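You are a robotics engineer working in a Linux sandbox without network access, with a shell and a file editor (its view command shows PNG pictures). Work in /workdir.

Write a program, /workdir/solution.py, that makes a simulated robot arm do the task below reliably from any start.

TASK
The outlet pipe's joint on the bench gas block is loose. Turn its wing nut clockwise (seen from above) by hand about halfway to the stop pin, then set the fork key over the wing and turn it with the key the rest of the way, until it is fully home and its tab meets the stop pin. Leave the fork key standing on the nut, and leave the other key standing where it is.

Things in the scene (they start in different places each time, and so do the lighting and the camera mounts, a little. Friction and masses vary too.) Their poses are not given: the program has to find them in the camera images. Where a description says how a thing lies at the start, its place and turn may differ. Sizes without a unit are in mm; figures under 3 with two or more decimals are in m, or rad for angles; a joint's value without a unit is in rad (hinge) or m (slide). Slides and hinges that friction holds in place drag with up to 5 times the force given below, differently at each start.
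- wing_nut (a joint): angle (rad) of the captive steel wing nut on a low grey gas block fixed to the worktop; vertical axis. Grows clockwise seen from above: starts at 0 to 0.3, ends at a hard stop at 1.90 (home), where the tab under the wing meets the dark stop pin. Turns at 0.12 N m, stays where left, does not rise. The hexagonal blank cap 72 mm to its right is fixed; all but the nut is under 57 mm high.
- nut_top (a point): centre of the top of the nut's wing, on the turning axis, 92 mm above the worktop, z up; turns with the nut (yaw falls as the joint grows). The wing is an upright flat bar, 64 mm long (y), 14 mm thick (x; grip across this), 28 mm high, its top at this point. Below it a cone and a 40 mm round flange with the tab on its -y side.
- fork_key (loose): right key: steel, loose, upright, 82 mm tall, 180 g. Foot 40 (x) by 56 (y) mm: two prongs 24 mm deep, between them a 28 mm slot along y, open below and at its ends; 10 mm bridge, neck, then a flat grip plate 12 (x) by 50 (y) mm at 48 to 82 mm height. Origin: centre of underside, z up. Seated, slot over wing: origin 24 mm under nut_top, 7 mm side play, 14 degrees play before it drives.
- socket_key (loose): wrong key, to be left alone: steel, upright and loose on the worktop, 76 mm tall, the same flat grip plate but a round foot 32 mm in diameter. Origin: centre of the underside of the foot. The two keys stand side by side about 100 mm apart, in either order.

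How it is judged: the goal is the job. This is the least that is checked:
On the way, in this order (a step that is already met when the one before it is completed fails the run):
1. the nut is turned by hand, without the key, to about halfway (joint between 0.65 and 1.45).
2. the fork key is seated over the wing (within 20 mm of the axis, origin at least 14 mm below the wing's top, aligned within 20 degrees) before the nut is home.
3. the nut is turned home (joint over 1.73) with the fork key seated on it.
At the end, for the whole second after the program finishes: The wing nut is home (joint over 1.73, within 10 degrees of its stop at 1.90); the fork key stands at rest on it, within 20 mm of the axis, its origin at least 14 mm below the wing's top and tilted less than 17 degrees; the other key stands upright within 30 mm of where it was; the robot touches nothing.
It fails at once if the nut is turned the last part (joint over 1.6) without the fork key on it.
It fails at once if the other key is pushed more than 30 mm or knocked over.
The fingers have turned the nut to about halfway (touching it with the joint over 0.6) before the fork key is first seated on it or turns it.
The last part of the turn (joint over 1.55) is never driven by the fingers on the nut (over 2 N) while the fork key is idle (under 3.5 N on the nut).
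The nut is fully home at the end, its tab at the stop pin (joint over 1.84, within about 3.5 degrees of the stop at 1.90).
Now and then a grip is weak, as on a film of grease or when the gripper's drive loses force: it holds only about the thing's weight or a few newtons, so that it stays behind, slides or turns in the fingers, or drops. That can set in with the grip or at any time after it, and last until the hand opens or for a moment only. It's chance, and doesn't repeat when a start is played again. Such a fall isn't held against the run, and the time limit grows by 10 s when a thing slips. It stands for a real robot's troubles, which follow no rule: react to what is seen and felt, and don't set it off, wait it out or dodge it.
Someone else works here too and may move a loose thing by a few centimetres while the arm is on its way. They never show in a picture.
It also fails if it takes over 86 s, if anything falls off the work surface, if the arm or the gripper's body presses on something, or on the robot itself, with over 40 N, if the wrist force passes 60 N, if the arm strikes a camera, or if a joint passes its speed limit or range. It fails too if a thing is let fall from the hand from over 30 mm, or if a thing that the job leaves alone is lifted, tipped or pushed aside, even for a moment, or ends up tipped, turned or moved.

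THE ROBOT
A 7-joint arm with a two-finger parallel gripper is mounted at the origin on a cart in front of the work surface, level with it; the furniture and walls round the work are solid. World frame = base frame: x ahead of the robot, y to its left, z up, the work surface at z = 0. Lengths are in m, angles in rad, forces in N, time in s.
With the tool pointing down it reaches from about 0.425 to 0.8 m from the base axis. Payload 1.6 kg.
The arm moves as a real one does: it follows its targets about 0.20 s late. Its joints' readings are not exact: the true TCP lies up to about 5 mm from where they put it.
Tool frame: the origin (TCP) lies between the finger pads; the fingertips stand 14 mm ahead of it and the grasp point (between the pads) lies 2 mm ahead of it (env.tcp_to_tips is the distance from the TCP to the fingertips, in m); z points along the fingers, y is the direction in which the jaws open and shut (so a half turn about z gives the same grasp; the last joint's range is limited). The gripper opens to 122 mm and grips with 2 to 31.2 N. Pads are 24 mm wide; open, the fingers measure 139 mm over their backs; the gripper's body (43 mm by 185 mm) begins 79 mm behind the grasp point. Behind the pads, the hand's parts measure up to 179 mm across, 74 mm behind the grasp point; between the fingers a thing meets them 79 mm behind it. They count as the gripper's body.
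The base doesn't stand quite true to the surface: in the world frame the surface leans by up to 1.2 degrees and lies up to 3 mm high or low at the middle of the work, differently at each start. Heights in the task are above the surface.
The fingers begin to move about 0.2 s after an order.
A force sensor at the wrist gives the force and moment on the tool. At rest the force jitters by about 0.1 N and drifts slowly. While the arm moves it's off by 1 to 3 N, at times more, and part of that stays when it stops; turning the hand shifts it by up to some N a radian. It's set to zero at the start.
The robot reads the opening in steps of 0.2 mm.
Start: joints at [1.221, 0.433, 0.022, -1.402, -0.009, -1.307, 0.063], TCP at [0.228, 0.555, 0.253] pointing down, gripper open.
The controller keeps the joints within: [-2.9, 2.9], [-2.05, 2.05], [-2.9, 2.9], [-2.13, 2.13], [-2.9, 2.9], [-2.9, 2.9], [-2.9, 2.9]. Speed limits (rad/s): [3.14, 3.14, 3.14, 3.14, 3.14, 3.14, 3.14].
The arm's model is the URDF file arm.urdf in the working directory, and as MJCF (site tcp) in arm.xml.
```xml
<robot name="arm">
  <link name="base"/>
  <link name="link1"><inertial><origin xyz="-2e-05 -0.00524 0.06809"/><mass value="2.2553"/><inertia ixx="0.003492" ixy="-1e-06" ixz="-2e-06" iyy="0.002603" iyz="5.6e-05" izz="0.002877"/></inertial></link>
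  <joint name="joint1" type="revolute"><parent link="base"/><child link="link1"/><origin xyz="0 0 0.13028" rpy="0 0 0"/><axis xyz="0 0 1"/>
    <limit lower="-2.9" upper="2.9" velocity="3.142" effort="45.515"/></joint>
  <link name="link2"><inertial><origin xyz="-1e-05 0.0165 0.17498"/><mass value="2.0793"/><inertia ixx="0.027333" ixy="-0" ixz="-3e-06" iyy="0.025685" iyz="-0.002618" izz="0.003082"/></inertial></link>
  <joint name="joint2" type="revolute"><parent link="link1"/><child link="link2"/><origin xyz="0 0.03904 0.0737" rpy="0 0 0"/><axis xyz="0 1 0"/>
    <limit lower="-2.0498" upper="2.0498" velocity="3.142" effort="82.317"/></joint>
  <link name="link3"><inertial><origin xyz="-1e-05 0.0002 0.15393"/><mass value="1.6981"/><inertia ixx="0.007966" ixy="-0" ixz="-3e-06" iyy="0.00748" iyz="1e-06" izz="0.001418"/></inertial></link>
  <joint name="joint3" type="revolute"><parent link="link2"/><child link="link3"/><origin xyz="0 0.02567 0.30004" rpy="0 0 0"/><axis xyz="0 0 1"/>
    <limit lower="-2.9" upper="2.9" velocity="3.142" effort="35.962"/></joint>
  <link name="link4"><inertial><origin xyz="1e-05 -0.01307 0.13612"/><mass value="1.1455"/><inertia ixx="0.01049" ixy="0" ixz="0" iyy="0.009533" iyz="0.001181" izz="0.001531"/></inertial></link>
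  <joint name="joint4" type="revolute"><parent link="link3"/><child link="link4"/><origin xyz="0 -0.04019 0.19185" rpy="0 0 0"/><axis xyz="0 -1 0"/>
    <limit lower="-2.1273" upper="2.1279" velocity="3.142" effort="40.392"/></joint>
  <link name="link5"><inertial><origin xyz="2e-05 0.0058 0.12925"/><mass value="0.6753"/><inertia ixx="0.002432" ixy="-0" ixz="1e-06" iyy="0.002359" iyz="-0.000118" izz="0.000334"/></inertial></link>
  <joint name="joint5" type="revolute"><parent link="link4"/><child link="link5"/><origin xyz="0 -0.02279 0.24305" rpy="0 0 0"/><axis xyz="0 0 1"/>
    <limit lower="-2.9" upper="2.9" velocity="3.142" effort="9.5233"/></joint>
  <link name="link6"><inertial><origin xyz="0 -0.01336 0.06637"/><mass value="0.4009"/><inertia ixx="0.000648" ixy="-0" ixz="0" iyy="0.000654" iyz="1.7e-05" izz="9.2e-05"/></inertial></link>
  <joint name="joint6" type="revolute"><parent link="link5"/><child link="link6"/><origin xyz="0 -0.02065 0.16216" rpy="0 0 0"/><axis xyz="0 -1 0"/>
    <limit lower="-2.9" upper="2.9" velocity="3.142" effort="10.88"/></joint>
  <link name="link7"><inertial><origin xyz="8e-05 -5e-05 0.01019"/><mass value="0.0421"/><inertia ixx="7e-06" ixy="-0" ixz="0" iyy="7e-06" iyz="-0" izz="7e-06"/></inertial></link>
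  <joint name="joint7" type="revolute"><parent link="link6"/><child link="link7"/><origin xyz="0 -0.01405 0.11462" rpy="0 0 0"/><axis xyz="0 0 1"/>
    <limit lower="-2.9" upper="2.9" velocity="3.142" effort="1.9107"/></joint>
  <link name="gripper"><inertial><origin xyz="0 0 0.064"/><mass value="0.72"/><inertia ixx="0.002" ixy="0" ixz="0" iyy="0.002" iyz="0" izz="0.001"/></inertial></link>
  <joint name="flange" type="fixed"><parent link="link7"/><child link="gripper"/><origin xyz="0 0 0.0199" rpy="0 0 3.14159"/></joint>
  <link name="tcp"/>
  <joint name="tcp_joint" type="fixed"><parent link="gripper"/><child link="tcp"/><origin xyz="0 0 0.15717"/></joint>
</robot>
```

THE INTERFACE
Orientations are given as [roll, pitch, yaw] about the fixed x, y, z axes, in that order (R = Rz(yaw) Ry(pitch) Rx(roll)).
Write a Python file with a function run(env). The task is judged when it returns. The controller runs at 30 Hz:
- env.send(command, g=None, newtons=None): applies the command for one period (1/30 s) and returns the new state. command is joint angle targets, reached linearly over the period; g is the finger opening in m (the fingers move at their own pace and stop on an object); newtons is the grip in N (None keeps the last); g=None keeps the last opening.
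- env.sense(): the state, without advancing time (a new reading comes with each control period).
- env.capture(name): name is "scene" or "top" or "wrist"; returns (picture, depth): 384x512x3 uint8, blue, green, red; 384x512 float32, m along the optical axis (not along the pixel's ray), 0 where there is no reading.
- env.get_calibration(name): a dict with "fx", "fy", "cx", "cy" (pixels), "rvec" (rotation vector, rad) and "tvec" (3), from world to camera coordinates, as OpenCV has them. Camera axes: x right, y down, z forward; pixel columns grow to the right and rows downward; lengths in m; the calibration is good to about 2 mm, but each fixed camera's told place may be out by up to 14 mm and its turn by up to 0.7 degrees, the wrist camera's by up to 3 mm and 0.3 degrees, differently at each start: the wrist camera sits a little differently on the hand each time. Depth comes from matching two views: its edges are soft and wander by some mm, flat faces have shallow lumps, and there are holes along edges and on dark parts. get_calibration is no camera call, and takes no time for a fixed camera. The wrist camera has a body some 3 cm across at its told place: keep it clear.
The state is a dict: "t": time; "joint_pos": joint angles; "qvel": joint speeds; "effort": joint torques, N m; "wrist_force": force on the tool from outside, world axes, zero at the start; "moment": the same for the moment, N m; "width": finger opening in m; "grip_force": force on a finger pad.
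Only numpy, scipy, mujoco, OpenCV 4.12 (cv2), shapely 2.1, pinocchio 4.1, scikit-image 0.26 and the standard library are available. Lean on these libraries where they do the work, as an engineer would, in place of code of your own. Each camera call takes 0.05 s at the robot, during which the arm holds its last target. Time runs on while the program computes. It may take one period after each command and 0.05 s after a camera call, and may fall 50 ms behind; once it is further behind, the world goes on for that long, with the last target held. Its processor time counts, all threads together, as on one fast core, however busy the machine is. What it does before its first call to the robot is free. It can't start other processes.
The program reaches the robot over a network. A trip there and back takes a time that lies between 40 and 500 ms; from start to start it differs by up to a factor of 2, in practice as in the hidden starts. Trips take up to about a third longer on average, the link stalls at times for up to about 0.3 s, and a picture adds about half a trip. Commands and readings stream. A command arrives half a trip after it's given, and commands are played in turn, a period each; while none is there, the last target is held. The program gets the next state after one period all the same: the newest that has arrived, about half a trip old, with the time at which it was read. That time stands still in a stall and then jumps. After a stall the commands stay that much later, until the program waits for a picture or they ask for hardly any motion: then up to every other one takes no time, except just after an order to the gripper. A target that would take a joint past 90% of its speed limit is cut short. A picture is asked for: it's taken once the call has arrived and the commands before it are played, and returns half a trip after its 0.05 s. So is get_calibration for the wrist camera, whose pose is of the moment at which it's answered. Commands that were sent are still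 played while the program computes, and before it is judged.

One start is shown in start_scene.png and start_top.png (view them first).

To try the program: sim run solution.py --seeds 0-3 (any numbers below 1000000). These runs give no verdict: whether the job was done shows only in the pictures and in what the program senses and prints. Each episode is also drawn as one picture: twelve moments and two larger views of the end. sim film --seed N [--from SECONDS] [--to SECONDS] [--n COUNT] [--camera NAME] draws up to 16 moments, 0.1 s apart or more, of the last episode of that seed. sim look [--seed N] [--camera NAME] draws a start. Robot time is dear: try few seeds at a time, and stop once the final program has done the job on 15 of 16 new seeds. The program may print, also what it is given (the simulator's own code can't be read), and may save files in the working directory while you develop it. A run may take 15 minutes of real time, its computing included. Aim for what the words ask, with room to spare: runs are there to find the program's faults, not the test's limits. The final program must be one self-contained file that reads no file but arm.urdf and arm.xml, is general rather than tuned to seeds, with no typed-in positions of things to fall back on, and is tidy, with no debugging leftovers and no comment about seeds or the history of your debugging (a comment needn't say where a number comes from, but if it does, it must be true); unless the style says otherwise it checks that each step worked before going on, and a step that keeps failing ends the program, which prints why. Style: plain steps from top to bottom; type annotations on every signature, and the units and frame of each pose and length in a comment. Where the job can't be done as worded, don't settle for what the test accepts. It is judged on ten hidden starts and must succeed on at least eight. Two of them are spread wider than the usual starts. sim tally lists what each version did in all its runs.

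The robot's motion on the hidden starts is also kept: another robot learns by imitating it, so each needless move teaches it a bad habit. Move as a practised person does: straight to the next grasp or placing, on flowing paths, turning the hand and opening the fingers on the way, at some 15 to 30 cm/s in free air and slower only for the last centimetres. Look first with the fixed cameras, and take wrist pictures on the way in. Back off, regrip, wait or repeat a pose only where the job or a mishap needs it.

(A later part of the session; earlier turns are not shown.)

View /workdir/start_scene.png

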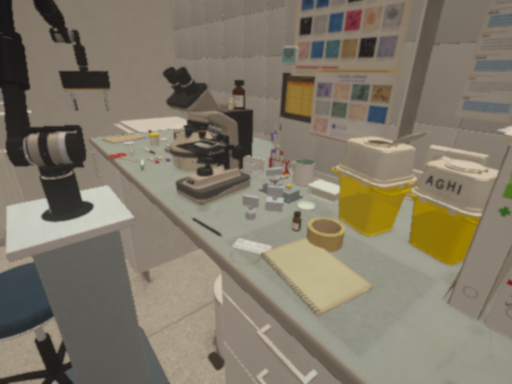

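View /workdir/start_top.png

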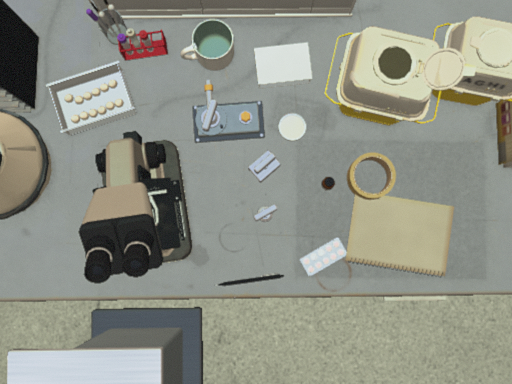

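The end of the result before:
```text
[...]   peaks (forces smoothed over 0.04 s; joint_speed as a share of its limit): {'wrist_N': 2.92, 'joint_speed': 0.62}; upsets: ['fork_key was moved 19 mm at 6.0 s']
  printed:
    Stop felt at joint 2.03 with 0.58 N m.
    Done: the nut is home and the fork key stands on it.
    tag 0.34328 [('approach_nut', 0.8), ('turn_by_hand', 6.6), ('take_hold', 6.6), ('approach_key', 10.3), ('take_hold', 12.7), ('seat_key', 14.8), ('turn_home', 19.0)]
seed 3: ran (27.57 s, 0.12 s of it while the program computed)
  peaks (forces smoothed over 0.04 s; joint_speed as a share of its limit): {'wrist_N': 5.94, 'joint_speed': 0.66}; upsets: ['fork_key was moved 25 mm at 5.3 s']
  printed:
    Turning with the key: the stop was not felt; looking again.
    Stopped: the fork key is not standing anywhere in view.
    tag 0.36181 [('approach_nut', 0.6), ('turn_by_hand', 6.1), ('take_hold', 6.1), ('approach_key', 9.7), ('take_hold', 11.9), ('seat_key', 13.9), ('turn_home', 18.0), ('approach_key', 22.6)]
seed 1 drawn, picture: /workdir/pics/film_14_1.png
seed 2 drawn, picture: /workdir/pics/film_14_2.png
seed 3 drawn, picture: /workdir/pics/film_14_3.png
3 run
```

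```bash
cd /workdir; cat > an.py <<'E'
import sys,pickle,cv2,numpy as np,solution as S
np.set_printoptions(precision=2,suppress=True,linewidth=190)
def get(tag):
    d=pickle.load(open(f'data/r_{tag}.pkl','rb'))
    class E2:
        get_calibration=lambda s,n:d['cal'][n]
        sense=lambda s:d['s0']
    return d,S.Robot(E2())
def pose(r,q): r.state={'joint_pos':q};return r.measured_pose()
def trace(tag,t0,t1,k=2):
    d,r=get(tag)
    for m in d['marks']: print(m)
    for q,g,st in d['log'][::k]:
        if t0<=st['t']<=t1:
            c=pose(r,q);m=pose(r,st['joint_pos'])
            print('%.2f'%st['t'],(c[:3]*1e3).round(1),'%.3f'%c[3],((m-c)[:3]*1e3).round(1),'%.3f'%m[3],st['wrist_force'].round(1),st['moment'],g,'%.1f %.1f'%(st['width']*1e3,st['grip_force']))
def sheet(tags,n=4,out='m.png'):
    rows=[]
    for t in tags:
        d,r=get(t);p=[x[1][0] for x in d['pics'] if x[0]=='wrist'];p=p[:n]+[np.zeros_like(p[0])]*(n-len(p));rows.append(np.hstack(p))
    cv2.imwrite(out,np.vstack(rows))
E
python -c "
from an import *
trace('0.34683',16,23,3);trace('0.34328',20,24,3);trace('0.36181',19.5,23.5,3);sheet(['0.34683','0.34328','0.36181'])"
```

View /workdir/m.png

```text
['approach_nut', 0.55, 0, 'Nut(wing=Bar(top=array([ 0.57926799, -0.39655831,  0.09141372]), yaw=np.float64(-0.12761790225072733)), zero_yaw=np.float64(0.20419139394426322), drag=0.0)']
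['turn_by_hand', 6.2583, 160, 'None']
['take_hold', 6.2583, 160, 'None']
['approach_key', 9.825, 267, '(Bar(top=array([ 0.42243816, -0.44357774,  0.08450125]), yaw=np.float64(-1.905399623626413)), False)']
['find_seated_key', 11.9667, 320, 'None']
['take_hold', 11.9667, 320, 'None']
['seat_key', 13.9667, 380, 'None']
['see_held_key', 16.1917, 436, 'array([-0.00209206,  0.        , -0.01445018])']
['turn_home', 18.0083, 490, None]
['approach_key', 22.675, 630, '(Bar(top=array([ 0.58210515, -0.3925279 ,  0.14925583]), yaw=np.float64(-1.9123714274604464)), True)']
['find_seated_key', 24.5333, 675, 'None']
['find_seated_key', 26.0083, 708, 'Bar(top=array([ 0.58210515, -0.3925279 ,  0.14925583]), yaw=1.2292212261293467)']
['take_hold', 26.0083, 708, 'None']
['turn_home', 28.9083, 795, None]
['approach_key', 32.0083, 888, '(Bar(top=array([ 0.58220275, -0.39202405,  0.15120249]), yaw=np.float64(-1.9911234877710329)), True)']
['find_seated_key', 33.4417, 920, 'Bar(top=array([ 0.58220275, -0.39202405,  0.15120249]), yaw=1.1504691658187607)']
['take_hold', 33.4417, 920, 'None']
['turn_home', 35.4417, 980, None]
['approach_key', 37.5417, 1043, '(Bar(top=array([ 0.58081802, -0.39388908,  0.15051278]), yaw=np.float64(-1.9918381407285408)), True)']
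['find_seated_key', 38.975, 1075, 'Bar(top=array([ 0.58081802, -0.39388908,  0.15051278]), yaw=1.149754512861252)']
['take_hold', 38.975, 1075, 'None']
['turn_home', 41.0083, 1136, None]
16.31 [ 579.3 -396.6  183.2] -0.766 [-1.1  0.7  0.1] -0.765 [-2.4  1.1 -1.7] [-0.01  0.07 -0.01] 0.0 11.8 31.0
16.41 [ 579.7 -396.9  180.6] -0.766 [-1.4  1.6  2.7] -0.765 [-2.6  1.  -1.6] [ 0.04  0.07 -0.02] 0.0 11.8 31.0
16.50 [ 580.3 -397.5  173.9] -0.766 [-1.8  1.4  9.4] -0.766 [-2.3  0.9 -1.8] [ 0.03  0.02 -0.02] 0.0 11.8 31.0
16.61 [ 580.6 -397.9  166.8] -0.766 [-2.8  0.4 16.4] -0.768 [-2.3  0.9 -1.7] [ 0.02  0.05 -0.03] 0.0 11.8 31.0
16.71 [ 580.7 -397.9  162.3] -0.766 [-2.4 -0.1 20.3] -0.768 [-2.7  1.  -1.6] [ 0.01  0.08 -0.03] 0.0 11.8 31.0
16.80 [ 580.7 -398.   159.1] -0.766 [-0.3 -0.2 21.4] -0.767 [-2.6  1.  -1.5] [ 0.    0.07 -0.03] 0.0 11.8 31.0
16.91 [ 580.8 -398.   156.1] -0.766 [ 2.  -1.9 19.7] -0.767 [-1.7  0.7 -1.5] [ 0.02  0.02 -0.02] 0.0 11.8 31.0
17.01 [ 580.8 -398.   153.1] -0.766 [ 1.2 -2.4 16. ] -0.768 [-2.2  0.4 -1.6] [-0.03  0.07 -0.03] 0.0 11.8 31.0
17.10 [ 580.8 -398.   150.1] -0.766 [-0.2 -0.8 14.2] -0.767 [-2.5  1.4 -1.9] [ 0.04  0.05 -0.02] 0.0 11.8 31.0
17.21 [ 580.8 -398.   147.1] -0.766 [-0.  -0.8 12.9] -0.767 [-2.5  1.2 -2.1] [-0.    0.04 -0.02] 0.0 11.8 31.0
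17.31 [ 580.8 -398.   144.1] -0.766 [-0.  -0.2 12.6] -0.766 [-2.1  0.8 -2.2] [ 0.02  0.06 -0.02] 0.0 11.8 31.0
17.41 [ 580.8 -398.   141.1] -0.766 [ 0.1  0.  12.5] -0.766 [-2.6  0.6 -1.9] [ 0.02  0.05 -0.02] 0.0 11.8 31.0
17.51 [ 580.8 -398.   138.3] -0.766 [-0.  -0.1 12.2] -0.766 [-2.2  0.8 -2. ] [ 0.01  0.05 -0.03] 0.0 11.8 31.0
17.61 [ 580.8 -398.   136.5] -0.766 [ 0.   0.  10.9] -0.766 [-2.9  1.1 -1.5] [ 0.01  0.04 -0.02] 0.0 11.8 31.0
17.71 [ 580.8 -398.   136. ] -0.766 [0.  0.1 8.4] -0.765 [-2.1  1.4 -2. ] [ 0.01  0.05 -0.02] 0.0 11.8 31.0
17.81 [ 580.8 -398.   136. ] -0.766 [-0.   0.   5.4] -0.765 [-2.4  0.9 -1.6] [ 0.01  0.05 -0.03] 0.0 11.8 31.0
17.91 [ 580.8 -398.   136. ] -0.766 [-0.   0.1  2.8] -0.765 [-2.2  1.1 -1.8] [ 0.01  0.04 -0.03] 0.0 11.8 31.0
18.01 [ 580.8 -398.   136. ] -0.766 [-0.1  0.   1.1] -0.765 [-2.5  1.  -1.8] [ 0.01  0.04 -0.03] 0.0 11.8 31.0
18.11 [ 580.8 -398.   136. ] -0.768 [0.  0.  0.5] -0.765 [-2.2  1.  -1.6] [ 0.    0.05 -0.02] 0.0 11.8 31.0
18.21 [ 580.8 -398.   136. ] -0.795 [ 0.  -0.   0.3] -0.766 [-2.4  0.9 -1.7] [ 0.02  0.05 -0.02] 0.0 11.8 31.0
18.31 [ 580.8 -398.   136. ] -0.868 [0.  0.  0.2] -0.766 [-2.3  0.7 -1.6] [ 0.02  0.04 -0.03] 0.0 11.8 31.0
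18.41 [ 580.8 -398.   136. ] -0.966 [ 0.  -0.   0.1] -0.767 [-2.2  0.6 -1.5] [ 0.01  0.05 -0.02] 0.0 11.8 31.0
18.51 [ 580.8 -398.   136. ] -1.066 [0.  0.  0.1] -0.777 [-2.6  0.9 -1.5] [ 0.02  0.05 -0.03] 0.0 11.8 31.0
18.61 [ 580.8 -398.   136. ] -1.166 [0. 0. 0.] -0.813 [-2.3  1.4 -1.5] [ 0.02  0.05 -0.02] 0.0 11.8 31.0
18.71 [ 580.8 -398.   136. ] -1.266 [0. 0. 0.] -0.880 [-2.3  0.1 -1.6] [ 0.01  0.04 -0.03] 0.0 11.8 31.0
18.81 [ 580.8 -398.   136. ] -1.366 [-0.8 -1.2  0.1] -0.963 [-3.   0.3 -1.6] [-0.22  0.22  0.04] 0.0 11.8 31.0
18.91 [ 580.8 -398.   136. ] -1.466 [-1.5 -2.2  0.2] -1.044 [-2.9  0.2 -1.9] [-0.13  0.19  0.28] 0.0 11.8 31.0
19.01 [ 580.8 -398.   136. ] -1.566 [-1.7 -2.3  0.2] -1.141 [-3.6  1.2 -2.1] [-0.1   0.23  0.29] 0.0 11.8 31.0
19.11 [ 580.8 -398.   136. ] -1.665 [-1.8 -2.4  0.2] -1.241 [-3.7  1.1 -2.5] [-0.1   0.29  0.28] 0.0 11.8 31.0
19.21 [ 580.8 -398.   136. ] -1.756 [-2.1 -2.5  0.2] -1.341 [-3.6  1.  -1.3] [-0.05  0.27  0.28] 0.0 11.8 31.0
19.31 [ 580.8 -398.   136. ] -1.827 [-2.2 -2.4  0.1] -1.440 [-3.1  1.3 -1.5] [-0.08  0.34  0.27] 0.0 11.8 31.0
19.41 [ 580.8 -398.   136. ] -1.870 [-2.4 -2.5  0.1] -1.540 [-3.5  1.2 -1.3] [-0.04  0.36  0.27] 0.0 11.8 31.0
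19.51 [ 580.8 -398.   136. ] -1.890 [-2.6 -2.5  0.1] -1.637 [-3.5  2.5 -1.1] [0.03 0.42 0.27] 0.0 11.8 31.0
19.60 [ 580.8 -398.   136. ] -1.899 [-2.7 -2.5  0. ] -1.716 [-4.1  2.  -0.5] [0.02 0.47 0.26] 0.0 11.8 31.0
19.71 [ 580.8 -398.   136. ] -1.907 [-2.9 -2.5  0. ] -1.791 [-4.4  1.7 -0.7] [0.04 0.51 0.26] 0.0 11.8 31.0
19.81 [ 580.8 -398.   136. ] -1.915 [-2.9 -2.5  0. ] -1.836 [-3.4  1.9 -0.9] [0.07 0.54 0.25] 0.0 11.8 31.0
19.91 [ 580.8 -398.   136. ] -1.923 [-3.  -2.5 -0. ] -1.865 [-3.9  2.5 -0.8] [0.07 0.55 0.26] 0.0 11.8 31.0
20.01 [ 580.8 -398.   136. ] -1.931 [-3.1 -2.4 -0.1] -1.886 [-4.5  1.8 -0.9] [-0.08  0.62  0.26] 0.0 11.8 31.0
20.10 [ 580.8 -398.   136. ] -1.939 [-3.1 -2.4 -0.1] -1.900 [-5.   1.7 -1.3] [-0.17  0.75  0.26] 0.0 11.8 31.0
20.21 [ 580.8 -398.   136. ] -1.947 [-3.2 -2.5 -0.1] -1.913 [-5.   1.9 -0.8] [-0.15  0.78  0.26] 0.0 11.8 31.0
20.31 [ 580.8 -398.   136. ] -1.955 [-3.2 -2.5 -0.1] -1.924 [-5.   1.8 -1.1] [-0.09  0.79  0.26] 0.0 11.8 31.0
20.41 [ 580.8 -398.   136. ] -1.963 [-3.3 -2.5 -0.2] -1.933 [-5.1  2.  -1. ] [-0.09  0.83  0.26] 0.0 11.8 31.0
20.51 [ 580.8 -398.   136. ] -1.971 [-3.3 -2.6 -0.2] -1.942 [-5.   1.9 -0.8] [-0.07  0.87  0.26] 0.0 11.8 31.0
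20.61 [ 580.8 -398.   136. ] -1.979 [-3.2 -2.5 -0.2] -1.949 [-6.   1.  -0.6] [-0.2   1.02  0.25] 0.0 11.8 31.0
20.71 [ 580.8 -398.   136. ] -1.987 [-3.1 -2.1 -0.4] -1.957 [-6.2  1.1 -1. ] [-0.22  1.13  0.25] 0.0 11.8 31.0
20.81 [ 580.8 -398.   136. ] -1.995 [-2.4  0.1 -0.7] -1.969 [-7.3  2.7 -1. ] [0.23 1.27 0.18] 0.0 11.8 31.0
20.91 [ 580.7 -398.   136. ] -2.003 [-1.9  1.4 -0.8] -1.976 [-8.   3.9  0.4] [0.41 1.42 0.17] 0.0 11.8 31.0
21.01 [ 580.7 -398.   136. ] -2.011 [-1.9  1.5 -0.8] -1.980 [-7.8  4.   0.3] [0.32 1.47 0.24] 0.0 11.8 31.0
21.10 [ 580.7 -398.   136. ] -2.019 [-1.8  1.5 -0.8] -1.988 [-7.8  3.8  0.4] [0.34 1.45 0.25] 0.0 11.8 31.0
21.21 [ 580.6 -398.   136. ] -2.027 [-1.8  1.4 -0.8] -1.996 [-7.7  3.9  0.2] [0.36 1.43 0.26] 0.0 11.8 31.0
21.31 [ 580.6 -398.   136. ] -2.035 [-1.7  1.4 -0.7] -2.005 [-7.6  4.   0.4] [0.39 1.4  0.24] 0.0 11.8 31.0
21.41 [ 580.6 -398.   136. ] -2.043 [-1.7  1.4 -0.7] -2.012 [-7.5  4.   0.4] [0.38 1.4  0.24] 0.0 11.8 31.0
21.51 [ 580.5 -398.   136. ] -2.051 [-1.6  1.4 -0.7] -2.020 [-7.7  4.1  0.1] [0.37 1.4  0.24] 0.0 11.8 31.0
21.61 [ 580.5 -398.   136. ] -2.059 [-1.6  1.4 -0.8] -2.028 [-7.8  3.8  0.6] [0.35 1.39 0.24] 0.0 11.8 31.0
21.70 [ 580.5 -398.   136. ] -2.067 [-1.5  1.5 -0.8] -2.035 [-7.6  3.8  0.6] [0.33 1.41 0.25] 0.0 11.8 31.0
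21.81 [ 580.4 -398.   136. ] -2.075 [-1.5  1.4 -0.8] -2.044 [-7.4  3.9  0.6] [0.32 1.39 0.25] 0.0 11.8 31.0
21.91 [ 580.4 -398.   136. ] -2.082 [-1.4  1.4 -0.7] -2.052 [-7.8  3.8  0.3] [0.34 1.39 0.24] 0.0 11.8 31.0
22.01 [ 580.4 -398.   136. ] -2.085 [-1.4  1.4 -0.8] -2.060 [-7.4  4.   0. ] [0.35 1.37 0.24] 0.0 11.8 31.0
22.11 [ 580.3 -398.   136. ] -2.086 [-1.4  1.4 -0.7] -2.065 [-7.3  4.2  0.2] [0.34 1.38 0.32] 0.0 11.8 31.1
22.20 [ 580.3 -398.   136. ] -2.086 [-1.3  1.5 -0.8] -2.068 [-7.4  3.9  0.5] [0.35 1.37 0.39] 0.0 12.0 31.1
22.31 [ 580.3 -398.   136. ] -2.086 [-1.3  1.4 -0.7] -2.071 [-7.3  3.9  0.1] [0.34 1.37 0.47] 0.0 12.0 31.1
22.41 [ 580.3 -398.   136. ] -2.086 [-1.3  1.5 -0.8] -2.073 [-7.5  4.   0.3] [0.32 1.38 0.52] 0.0 12.0 31.2
22.51 [ 580.3 -398.   136. ] -2.076 [-1.2  1.5 -0.7] -2.073 [-7.5  3.9  0.3] [0.32 1.38 0.53] 0.0 12.0 31.2
22.61 [ 580.3 -398.   136. ] -2.072 [-1.3  1.5 -0.7] -2.074 [-7.4  3.9  0.5] [0.32 1.38 0.53] 0.046 12.0 31.2
22.71 [ 580.3 -398.   136. ] -2.072 [-1.2  1.5 -0.7] -2.074 [-7.4  3.9  0.3] [0.32 1.38 0.54] 0.046 12.0 31.2
22.81 [ 580.3 -398.   137.8] -2.072 [-1.2  1.5 -2.5] -2.074 [-7.3  4.   0.4] [0.33 1.37 0.53] 0.046 12.0 31.2
22.91 [ 579.4 -398.1  148.6] -2.071 [ -0.4   1.6 -13.4] -2.071 [-7.4  4.   0.5] [0.33 1.38 0.46] 0.046 12.0 31.1
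['approach_nut', 0.775, 0, 'Nut(wing=Bar(top=array([ 0.54397015, -0.36614677,  0.09289686]), yaw=np.float64(-0.5277613444145715)), zero_yaw=np.float64(-0.2086288642599965), drag=0.0)']
['turn_by_hand', 6.625, 160, 'None']
['take_hold', 6.625, 160, 'None']
['approach_key', 10.2583, 269, '(Bar(top=array([ 0.42472302, -0.33434353,  0.08182458]), yaw=np.float64(0.0332686287498547)), False)']
['find_seated_key', 12.6583, 325, 'None']
['take_hold', 12.6583, 325, 'None']
['seat_key', 14.8083, 390, 'None']
['see_held_key', 17.3333, 446, 'array([ 0.00070533,  0.        , -0.01500741])']
['turn_home', 18.9667, 500, 'None']
['find_seated_key', 25.2917, 669, 'Bar(top=array([ 0.54223619, -0.36638476,  0.1512478 ]), yaw=-2.4780940386858132)']
20.00 [ 543.7 -365.5  136.9] -1.845 [0.1 0.1 0. ] -1.342 [-1.2 -0.8 -0.7] [ 0.01 -0.01 -0.  ] 0.0 11.8 30.9
20.10 [ 543.7 -365.5  136.9] -1.945 [0.  0.1 0. ] -1.414 [-0.9  0.2 -1.1] [ 0.03 -0.04  0.23] 0.0 11.8 31.0
20.20 [ 543.7 -365.5  136.9] -2.045 [0.1 0.1 0. ] -1.500 [-0.5  1.  -0.9] [ 0.04 -0.02  0.42] 0.0 11.8 31.0
20.30 [ 543.7 -365.5  136.9] -2.140 [0.1 0.2 0. ] -1.599 [-0.7 -0.2 -1. ] [0.01 0.01 0.42] 0.0 11.8 31.0
20.40 [ 543.7 -365.5  136.9] -2.219 [0.1 0.2 0. ] -1.698 [-0.1  0.1 -1. ] [0.   0.01 0.42] 0.0 11.8 31.0
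20.49 [ 543.7 -365.5  136.9] -2.272 [0.1 0.2 0. ] -1.790 [-0.9  0.9 -0.8] [ 0.04 -0.02  0.42] 0.0 11.8 31.0
20.58 [ 543.7 -365.5  136.9] -2.298 [0.1 0.2 0. ] -1.881 [-0.6  0.4 -1.9] [ 0.07 -0.03  0.41] 0.0 11.8 31.0
20.69 [ 543.7 -365.5  136.9] -2.309 [0.1 0.2 0. ] -1.988 [ 0.1  1.1 -1.7] [ 0.08 -0.04  0.42] 0.0 11.8 31.0
20.79 [ 543.7 -365.5  136.9] -2.317 [0.1 0.2 0. ] -2.081 [-0.5  1.3 -0.9] [ 0.08 -0.04  0.42] 0.0 11.8 31.0
20.90 [ 543.7 -365.5  136.9] -2.325 [0.1 0.2 0. ] -2.165 [-1.2 -0.3 -0.6] [ 0.07 -0.04  0.41] 0.0 11.8 31.0
20.98 [ 543.7 -365.5  136.9] -2.333 [0.1 0.2 0. ] -2.211 [-0.2  0.3 -0.9] [ 0.06 -0.03  0.4 ] 0.0 11.8 31.0
21.10 [ 543.7 -365.5  136.9] -2.341 [0.1 0.2 0.1] -2.255 [-0.4  0.8 -0.8] [ 0.06 -0.03  0.41] 0.0 11.8 31.0
21.20 [ 543.7 -365.5  136.9] -2.349 [0.1 0.2 0.1] -2.283 [-1.1  0.5 -0.8] [ 0.06 -0.03  0.41] 0.0 11.8 31.0
21.29 [ 543.7 -365.5  136.9] -2.357 [0.1 0.2 0. ] -2.300 [-0.6  0.7 -0.8] [ 0.07 -0.03  0.41] 0.0 11.8 31.0
21.40 [ 543.7 -365.5  136.9] -2.365 [0.1 0.2 0. ] -2.315 [-0.6  0.4 -1.1] [ 0.07 -0.03  0.4 ] 0.0 11.8 31.0
21.49 [ 543.7 -365.5  136.9] -2.373 [0.1 0.2 0. ] -2.325 [-0.5  0.3 -1. ] [ 0.05 -0.02  0.39] 0.0 11.8 31.0
21.59 [ 543.7 -365.5  136.9] -2.381 [0.1 0.2 0. ] -2.335 [-0.9  0.  -0.8] [ 0.03 -0.01  0.41] 0.0 11.8 31.0
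21.70 [ 543.7 -365.5  136.9] -2.389 [0.1 0.2 0. ] -2.345 [-0.8  0.1 -0.4] [ 0.01 -0.    0.41] 0.0 11.8 31.0
21.79 [ 543.7 -365.5  136.9] -2.397 [0.1 0.2 0. ] -2.353 [-0.8  0.2 -0.8] [0.01 0.   0.4 ] 0.0 11.8 31.0
21.90 [ 543.7 -365.5  136.9] -2.405 [0.1 0.2 0. ] -2.362 [-0.6 -0.2 -0.6] [0.   0.01 0.41] 0.0 11.8 31.0
22.00 [ 543.7 -365.5  136.9] -2.413 [0.1 0.2 0. ] -2.371 [-0.5 -0.1 -0.7] [-0.01  0.02  0.41] 0.0 11.8 31.0
22.09 [ 543.7 -365.5  136.9] -2.421 [0.1 0.2 0. ] -2.378 [-0.5 -0.3 -0.7] [-0.01  0.03  0.41] 0.0 11.8 31.0
22.20 [ 543.7 -365.5  136.9] -2.429 [0.1 0.2 0. ] -2.388 [-0.8  0.4 -0.5] [0.02 0.01 0.41] 0.0 11.8 31.0
22.29 [ 543.7 -365.5  136.9] -2.437 [0.1 0.2 0. ] -2.395 [-0.7  0.4 -0.6] [0.   0.02 0.4 ] 0.0 11.8 31.0
22.39 [ 543.7 -365.5  136.9] -2.445 [0.1 0.2 0. ] -2.403 [-0.4  0.1 -0.6] [0.01 0.01 0.4 ] 0.0 11.8 31.0
22.50 [ 543.7 -365.5  136.9] -2.453 [0.1 0.2 0. ] -2.412 [-0.9  0.1 -0.9] [0.01 0.01 0.41] 0.0 11.8 31.0
22.60 [ 543.7 -365.5  136.9] -2.461 [0.1 0.2 0. ] -2.420 [-0.7 -0.2 -0.9] [0.01 0.   0.41] 0.0 11.8 31.0
22.70 [ 543.7 -365.5  136.9] -2.469 [0.1 0.2 0. ] -2.428 [-0.7  0.3 -0.5] [0.   0.01 0.41] 0.0 11.8 31.0
22.80 [ 543.7 -365.5  136.9] -2.477 [0.1 0.2 0. ] -2.436 [-0.9  0.1 -0.7] [0.02 0.01 0.41] 0.0 11.8 31.0
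22.90 [ 543.7 -365.5  136.9] -2.485 [0.1 0.2 0. ] -2.444 [-0.8  0.2 -0.7] [0.01 0.02 0.41] 0.0 11.8 31.0
22.99 [ 543.7 -365.5  136.9] -2.493 [0.1 0.2 0. ] -2.451 [-0.9  0.3 -0.9] [0.02 0.   0.41] 0.0 11.8 31.0
23.10 [ 543.7 -365.5  136.9] -2.497 [0.1 0.2 0. ] -2.460 [-0.7  0.4 -0.6] [0.01 0.01 0.41] 0.0 11.8 31.0
23.20 [ 543.7 -365.5  136.9] -2.499 [0.1 0.2 0. ] -2.468 [-0.6  0.4 -0.6] [0.02 0.   0.39] 0.0 11.8 31.0
23.29 [ 543.7 -365.5  136.9] -2.499 [0.1 0.2 0. ] -2.475 [-0.9  0.4 -0.4] [0.02 0.02 0.41] 0.0 11.8 31.0
23.40 [ 543.7 -365.5  136.9] -2.499 [0.2 0.2 0. ] -2.478 [-0.8  0.7 -0.6] [0.02 0.02 0.55] 0.0 11.8 31.1
23.49 [ 543.7 -365.5  136.9] -2.494 [0.2 0.2 0. ] -2.481 [-0.9  0.2 -0.5] [0.03 0.02 0.66] 0.0 11.8 31.1
23.59 [ 543.7 -365.5  136.9] -2.479 [0.2 0.2 0. ] -2.485 [-0.6  0.3 -0.4] [0.03 0.02 0.75] 0.0 11.8 31.2
23.70 [ 543.7 -365.5  136.9] -2.479 [0.2 0.2 0. ] -2.486 [-0.9  0.2 -0.4] [0.04 0.02 0.76] 0.046 11.8 31.3
23.80 [ 543.7 -365.5  137. ] -2.479 [ 0.2  0.2 -0.1] -2.487 [-0.8  0.3 -0.5] [0.03 0.02 0.78] 0.046 12.0 31.3
23.89 [ 543.7 -365.5  140.7] -2.479 [ 0.2  0.2 -3.8] -2.487 [-0.9  0.3 -0.5] [0.03 0.02 0.79] 0.046 12.0 31.3
24.00 [ 543.7 -365.5  154.3] -2.479 [  0.2   0.2 -17.4] -2.485 [-0.8  0.4 -0.6] [ 0.06 -0.01  0.75] 0.046 11.8 31.2
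['approach_nut', 0.625, 0, 'Nut(wing=Bar(top=array([ 0.57503   , -0.3147475 ,  0.09414358]), yaw=np.float64(-0.2586067815073254)), zero_yaw=np.float64(0.035155381456986934), drag=0.0)']
['turn_by_hand', 6.1333, 153, 'None']
['take_hold', 6.1333, 153, 'None']
['approach_key', 9.6917, 260, '(Bar(top=array([ 0.45209108, -0.4592658 ,  0.0799353 ]), yaw=np.float64(-1.7853686054244857)), False)']
['find_seated_key', 11.8667, 312, 'None']
['take_hold', 11.8667, 312, 'None']
['seat_key', 13.8583, 372, 'None']
['see_held_key', 16.175, 429, 'array([ 0.0004158 ,  0.        , -0.01576289])']
['turn_home', 17.9667, 483, None]
['approach_key', 22.6333, 623, None]
['find_seated_key', 24.6333, 671, 'None']
['find_seated_key', 26.15, 704, 'None']
19.50 [ 574.8 -314.4  137.4] -2.062 [-1.2 -0.5  0.2] -1.785 [-0.  -1.8 -1.8] [-0.04  0.03  0.59] 0.0 12.0 31.1
19.60 [ 574.8 -314.4  137.4] -2.071 [-1.2 -0.5  0.2] -1.871 [-0.4 -1.4 -1. ] [-0.04  0.03  0.59] 0.0 12.0 31.1
19.71 [ 574.8 -314.4  137.4] -2.079 [-1.2 -0.4  0.2] -1.943 [-0.4 -1.2 -1.1] [-0.04  0.01  0.59] 0.0 12.0 31.1
19.80 [ 574.8 -314.4  137.4] -2.087 [-1.2 -0.4  0.2] -1.984 [ 0.  -1.7 -1. ] [-0.02  0.01  0.58] 0.0 12.0 31.1
19.89 [ 574.8 -314.4  137.4] -2.095 [-1.2 -0.4  0.2] -2.016 [-0.5 -1.1 -0.9] [-0.03  0.02  0.58] 0.0 12.0 31.1
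20.00 [ 574.8 -314.4  137.4] -2.103 [-1.2 -0.4  0.2] -2.044 [-0.9 -0.7 -0.7] [-0.03  0.01  0.57] 0.0 12.0 31.1
20.11 [ 574.8 -314.4  137.4] -2.111 [-1.2 -0.4  0.2] -2.063 [-1.  -1.5 -1.5] [-0.06  0.04  0.58] 0.0 12.0 31.1
20.21 [ 574.8 -314.4  137.4] -2.119 [-1.2 -0.3  0.2] -2.076 [-1.4 -1.1 -0.8] [-0.03  0.15  0.58] 0.0 12.0 31.1
20.30 [ 574.8 -314.4  137.4] -2.127 [-1.1 -0.3  0.2] -2.086 [-1.8 -0.6 -0.8] [0.01 0.22 0.58] 0.0 12.0 31.1
20.40 [ 574.8 -314.4  137.4] -2.135 [-1.1 -0.3  0.2] -2.096 [-2.2 -0.7 -0.5] [0.07 0.3  0.58] 0.0 12.0 31.1
20.50 [ 574.8 -314.4  137.4] -2.143 [-1.1 -0.3  0.1] -2.105 [-2.4 -0.4 -0.1] [0.08 0.36 0.57] 0.0 12.0 31.1
20.61 [ 574.8 -314.4  137.4] -2.151 [-1.  -0.3  0.1] -2.114 [-2.3 -0.2  0.4] [0.11 0.44 0.58] 0.0 12.0 31.1
20.69 [ 574.8 -314.4  137.4] -2.159 [-1.  -0.4  0.1] -2.121 [-2.9 -0.5  0.2] [0.14 0.48 0.58] 0.0 12.0 31.1
20.81 [ 574.8 -314.4  137.4] -2.167 [-1.  -0.3  0.1] -2.130 [-2.9 -0.1  0.2] [0.16 0.55 0.58] 0.0 12.0 31.1
20.91 [ 574.8 -314.4  137.4] -2.175 [-1.  -0.4  0.1] -2.138 [-3.1 -0.   0.5] [0.19 0.59 0.58] 0.0 12.0 31.1
21.01 [ 574.8 -314.4  137.4] -2.183 [-0.9 -0.3  0.1] -2.146 [-3.4  0.2  0.5] [0.21 0.63 0.58] 0.0 12.0 31.1
21.11 [ 574.8 -314.4  137.4] -2.191 [-0.9 -0.4  0.1] -2.154 [-3.8  0.2  0.8] [0.23 0.68 0.56] 0.0 12.0 31.1
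21.20 [ 574.8 -314.4  137.4] -2.199 [-0.9 -0.3  0.1] -2.162 [-3.4  0.4  0.8] [0.24 0.7  0.58] 0.0 12.0 31.1
21.30 [ 574.8 -314.4  137.4] -2.207 [-0.9 -0.3  0.1] -2.170 [-4.   0.2  1. ] [0.25 0.74 0.58] 0.0 12.0 31.1
21.39 [ 574.8 -314.4  137.4] -2.215 [-0.8 -0.3  0. ] -2.177 [-4.1  0.6  1.8] [0.28 0.78 0.57] 0.0 12.0 31.1
21.51 [ 574.8 -314.4  137.4] -2.223 [-0.8 -0.3  0. ] -2.186 [-4.2  0.8  2.1] [0.31 0.82 0.58] 0.0 12.0 31.1
21.60 [ 574.7 -314.4  137.4] -2.231 [-0.8 -0.3 -0. ] -2.194 [-4.6  0.9  2.4] [0.3  0.83 0.57] 0.0 12.0 31.1
21.70 [ 574.7 -314.4  137.4] -2.239 [-0.7 -0.3 -0. ] -2.201 [-4.4  0.9  2.5] [0.33 0.88 0.58] 0.0 12.0 31.1
21.81 [ 574.7 -314.4  137.4] -2.247 [-0.6 -0.3 -0. ] -2.210 [-4.6  0.6  2.6] [0.28 0.93 0.58] 0.0 12.0 31.1
21.91 [ 574.6 -314.4  137.4] -2.252 [-0.6 -0.3 -0. ] -2.218 [-4.8  0.8  2.3] [0.26 0.97 0.58] 0.0 12.0 31.1
22.00 [ 574.6 -314.4  137.4] -2.255 [-0.5 -0.3 -0.1] -2.226 [-4.9  0.6  2.2] [0.26 1.   0.57] 0.0 12.0 31.1
22.10 [ 574.6 -314.4  137.4] -2.255 [-0.5 -0.3 -0.1] -2.234 [-5.2  0.6  2.5] [0.27 1.02 0.58] 0.0 12.0 31.1
22.21 [ 574.5 -314.4  137.4] -2.255 [-0.4 -0.3 -0.1] -2.242 [-5.1  0.6  2.6] [0.27 1.06 0.58] 0.0 12.0 31.2
22.30 [ 574.5 -314.4  137.4] -2.255 [-0.4 -0.3 -0.1] -2.248 [-5.5  0.7  2.7] [0.28 1.06 0.58] 0.0 12.0 31.2
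22.40 [ 574.5 -314.4  137.4] -2.253 [-0.3 -0.3 -0.1] -2.250 [-5.7  0.8  2.7] [0.28 1.09 0.6 ] 0.0 12.0 31.2
22.51 [ 574.5 -314.4  137.4] -2.249 [-0.3 -0.3 -0.1] -2.251 [-5.6  0.9  2.9] [0.3  1.09 0.61] 0.0 12.0 31.2
22.59 [ 574.5 -314.4  137.4] -2.249 [-0.3 -0.3 -0.1] -2.251 [-5.5  0.8  3. ] [0.3  1.1  0.62] 0.046 12.0 31.2
22.71 [ 574.5 -314.4  137.5] -2.249 [-0.3 -0.3 -0.2] -2.251 [-5.6  0.9  3. ] [0.3  1.11 0.62] 0.046 12.0 31.2
22.81 [ 574.4 -314.4  141.5] -2.249 [-0.3 -0.3 -4.3] -2.251 [-5.5  0.8  2.8] [0.3  1.11 0.62] 0.046 12.0 31.2
22.91 [ 572.9 -316.   155.5] -2.243 [  1.2   1.3 -18.3] -2.251 [-5.4  1.   2.8] [0.29 1.11 0.62] 0.046 12.0 31.2
23.00 [ 565.  -324.3  169.9] -2.211 [ 13.6   9.9 -32.9] -2.289 [ 0.1 -2.   0.3] [-0.08  0.05 -0.02] 0.046 16.2 0.0
23.11 [ 550.1 -339.9  172.8] -2.153 [ 26.9  27.2 -35.6] -2.266 [-2.1  0.8  1.6] [0.1  0.13 0.  ] 0.046 34.9 0.0
23.20 [ 533.2 -357.7  168.6] -2.086 [ 44.1  45.9 -30.9] -2.257 [ 0.5 -0.4  0.5] [-0.01 -0.05  0.01] 0.046 44.3 0.0
23.29 [ 516.4 -375.3  162.5] -2.020 [ 58.   62.9 -19.5] -2.244 [ 0.4 -0.1 -0.5] [ 0.03 -0.04 -0.01] 0.046 45.8 0.0
23.40 [ 500.1 -392.3  155.7] -1.956 [69.6 73.2  1.7] -2.212 [ 1.4 -0.5  1.6] [ 0.04 -0.07 -0.01] 0.046 46.0 0.0
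```

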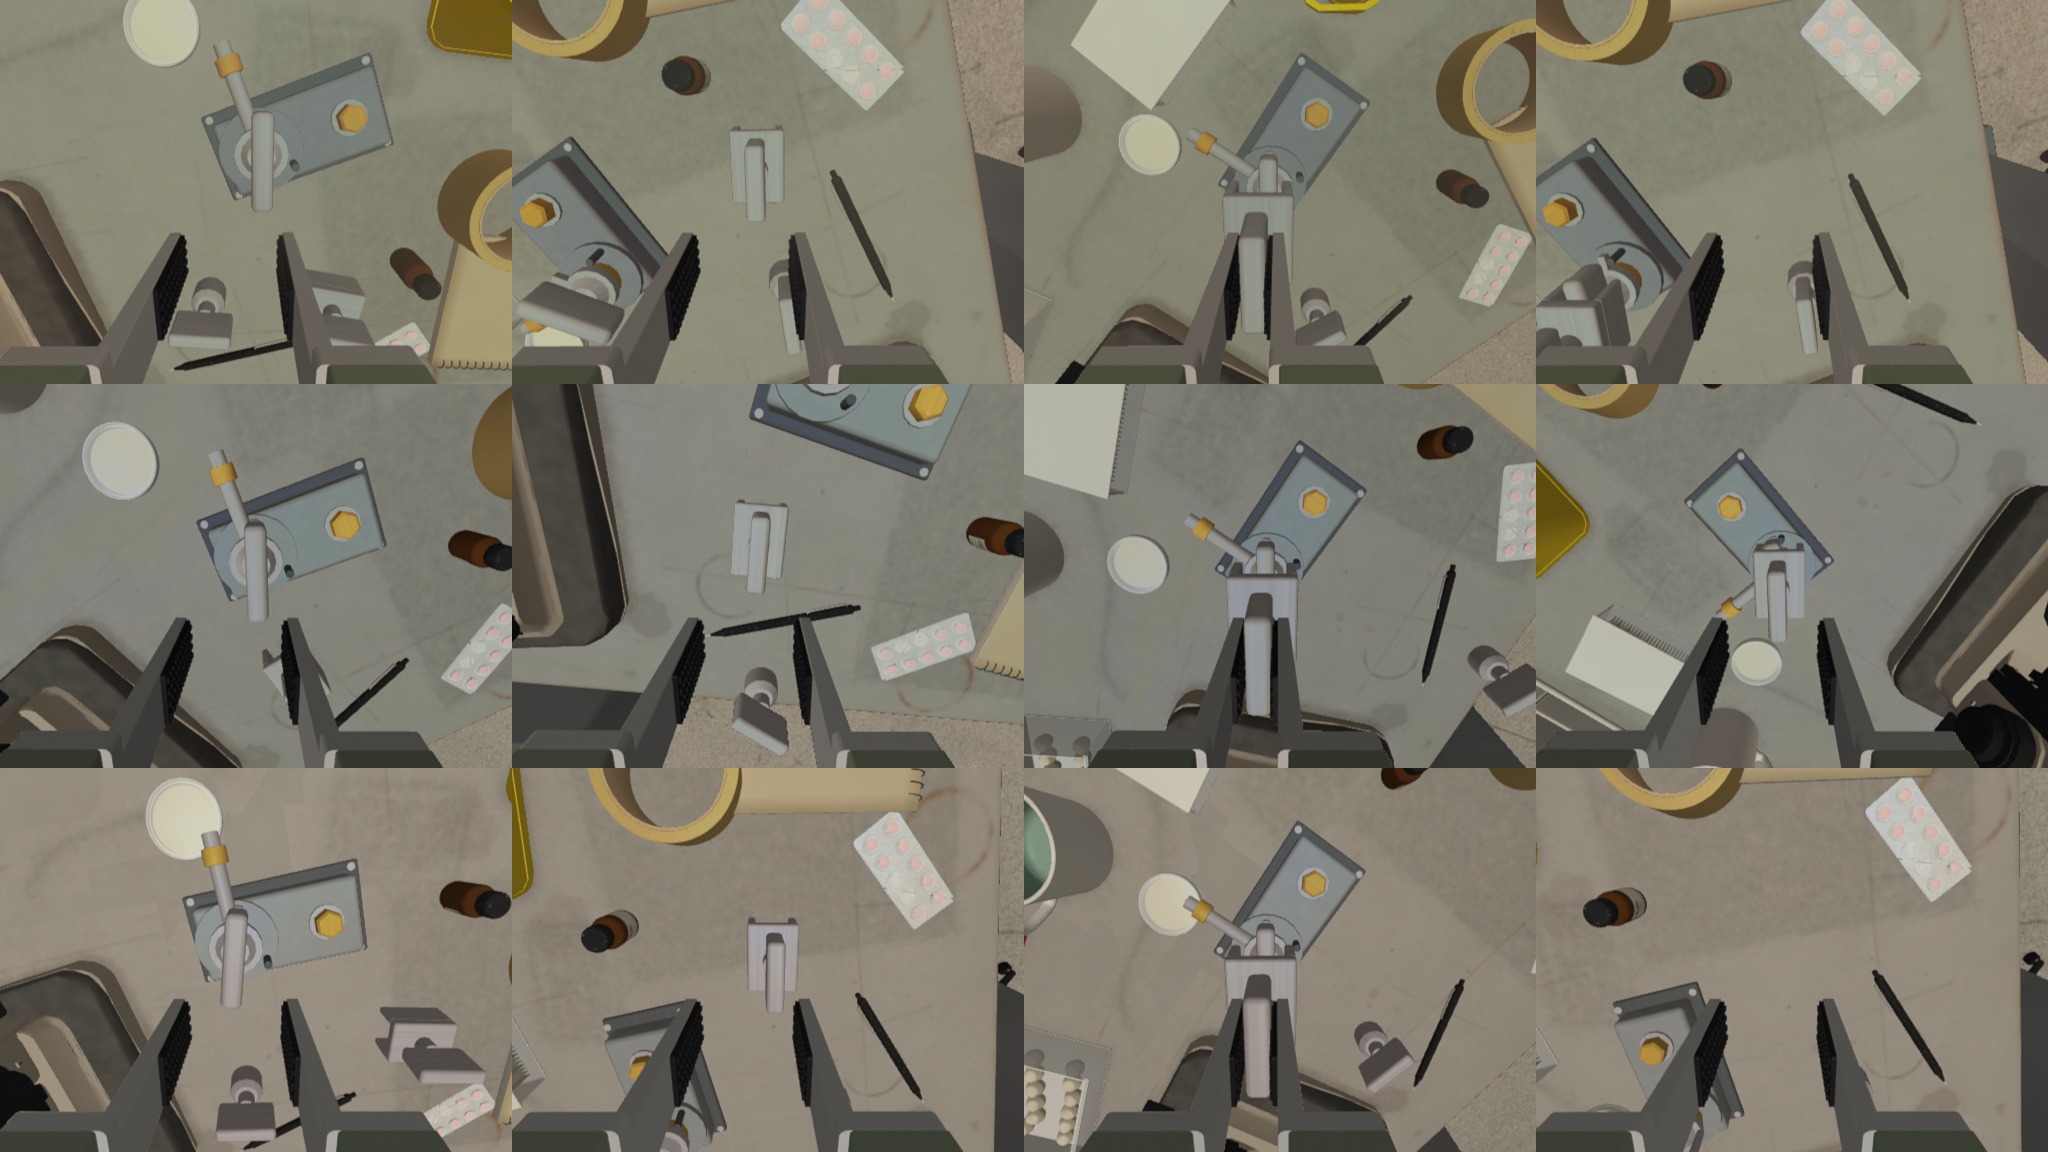

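```bash
cd /workdir; cat > a4.py <<'E'
from an import *
from scipy.interpolate import griddata
out=[]
for tag in ['0.34683','0.34328','0.36181']:
    d,r=get(tag);n,(im,dep),st,i=[p for p in d['pics'] if p[0]=='wrist'][0];r.state=st
    v=r.view(r.trim_mount(S.transform(r.mount,S.back_project(dep,r.lens))));w=S.find_wing(v,.007);w.yaw=S.nearest_yaw(w.yaw,0);z=S.find_zero_yaw(v,w)
    o=v.points[...,:2]-w.top[:2];u=o@S.heading(z);t=o@S.heading(z-np.pi/2)
    m=(abs(u)<.06)&(t>-.05)&(t<.12)&np.isfinite(v.height)
    G=np.mgrid[.06:-.06:480j,-.05:.12:680j]
    H=griddata(np.c_[u[m],t[m]],v.height[m],(G[0],G[1]),method='nearest')
    h=cv2.applyColorMap(np.clip(H/.07*255,0,255).astype('u1'),cv2.COLORMAP_TURBO);cv2.line(h,(0,240),(680,240),(0,0,0));cv2.line(h,(200,0),(200,480),(0,0,0))
    b=m&(v.height>.027)&(v.height<.036)&(t>.036)
    print(w.yaw,z,cv2.minAreaRect((np.c_[t[b],u[b]]*1e3).astype('f4')))
    l=[p for p in d['pics'] if p[0]=='wrist'][-1][1][0]
    out.append(np.vstack([h,cv2.resize(l[90:210,170:340],(680,480),interpolation=cv2.INTER_CUBIC)]))
cv2.imwrite('m.png',np.hstack(out))
E
python a4.py
```

View /workdir/m.png

```text
-0.12761790225072644 0.20419139394426322 ((67.68663024902344, -0.4533348083496094), (63.60237503051758, 62.893489837646484), 0.30234238505363464)
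-0.5277613444145715 -0.2086288642599965 ((67.67941284179688, -0.8865604400634766), (63.273162841796875, 62.11487579345703), 0.0618145577609539)
-0.25860678150732586 0.035155381456986934 ((67.96435546875, 0.03847503662109375), (62.32893753051758, 63.931968688964844), 89.96137237548828)
```

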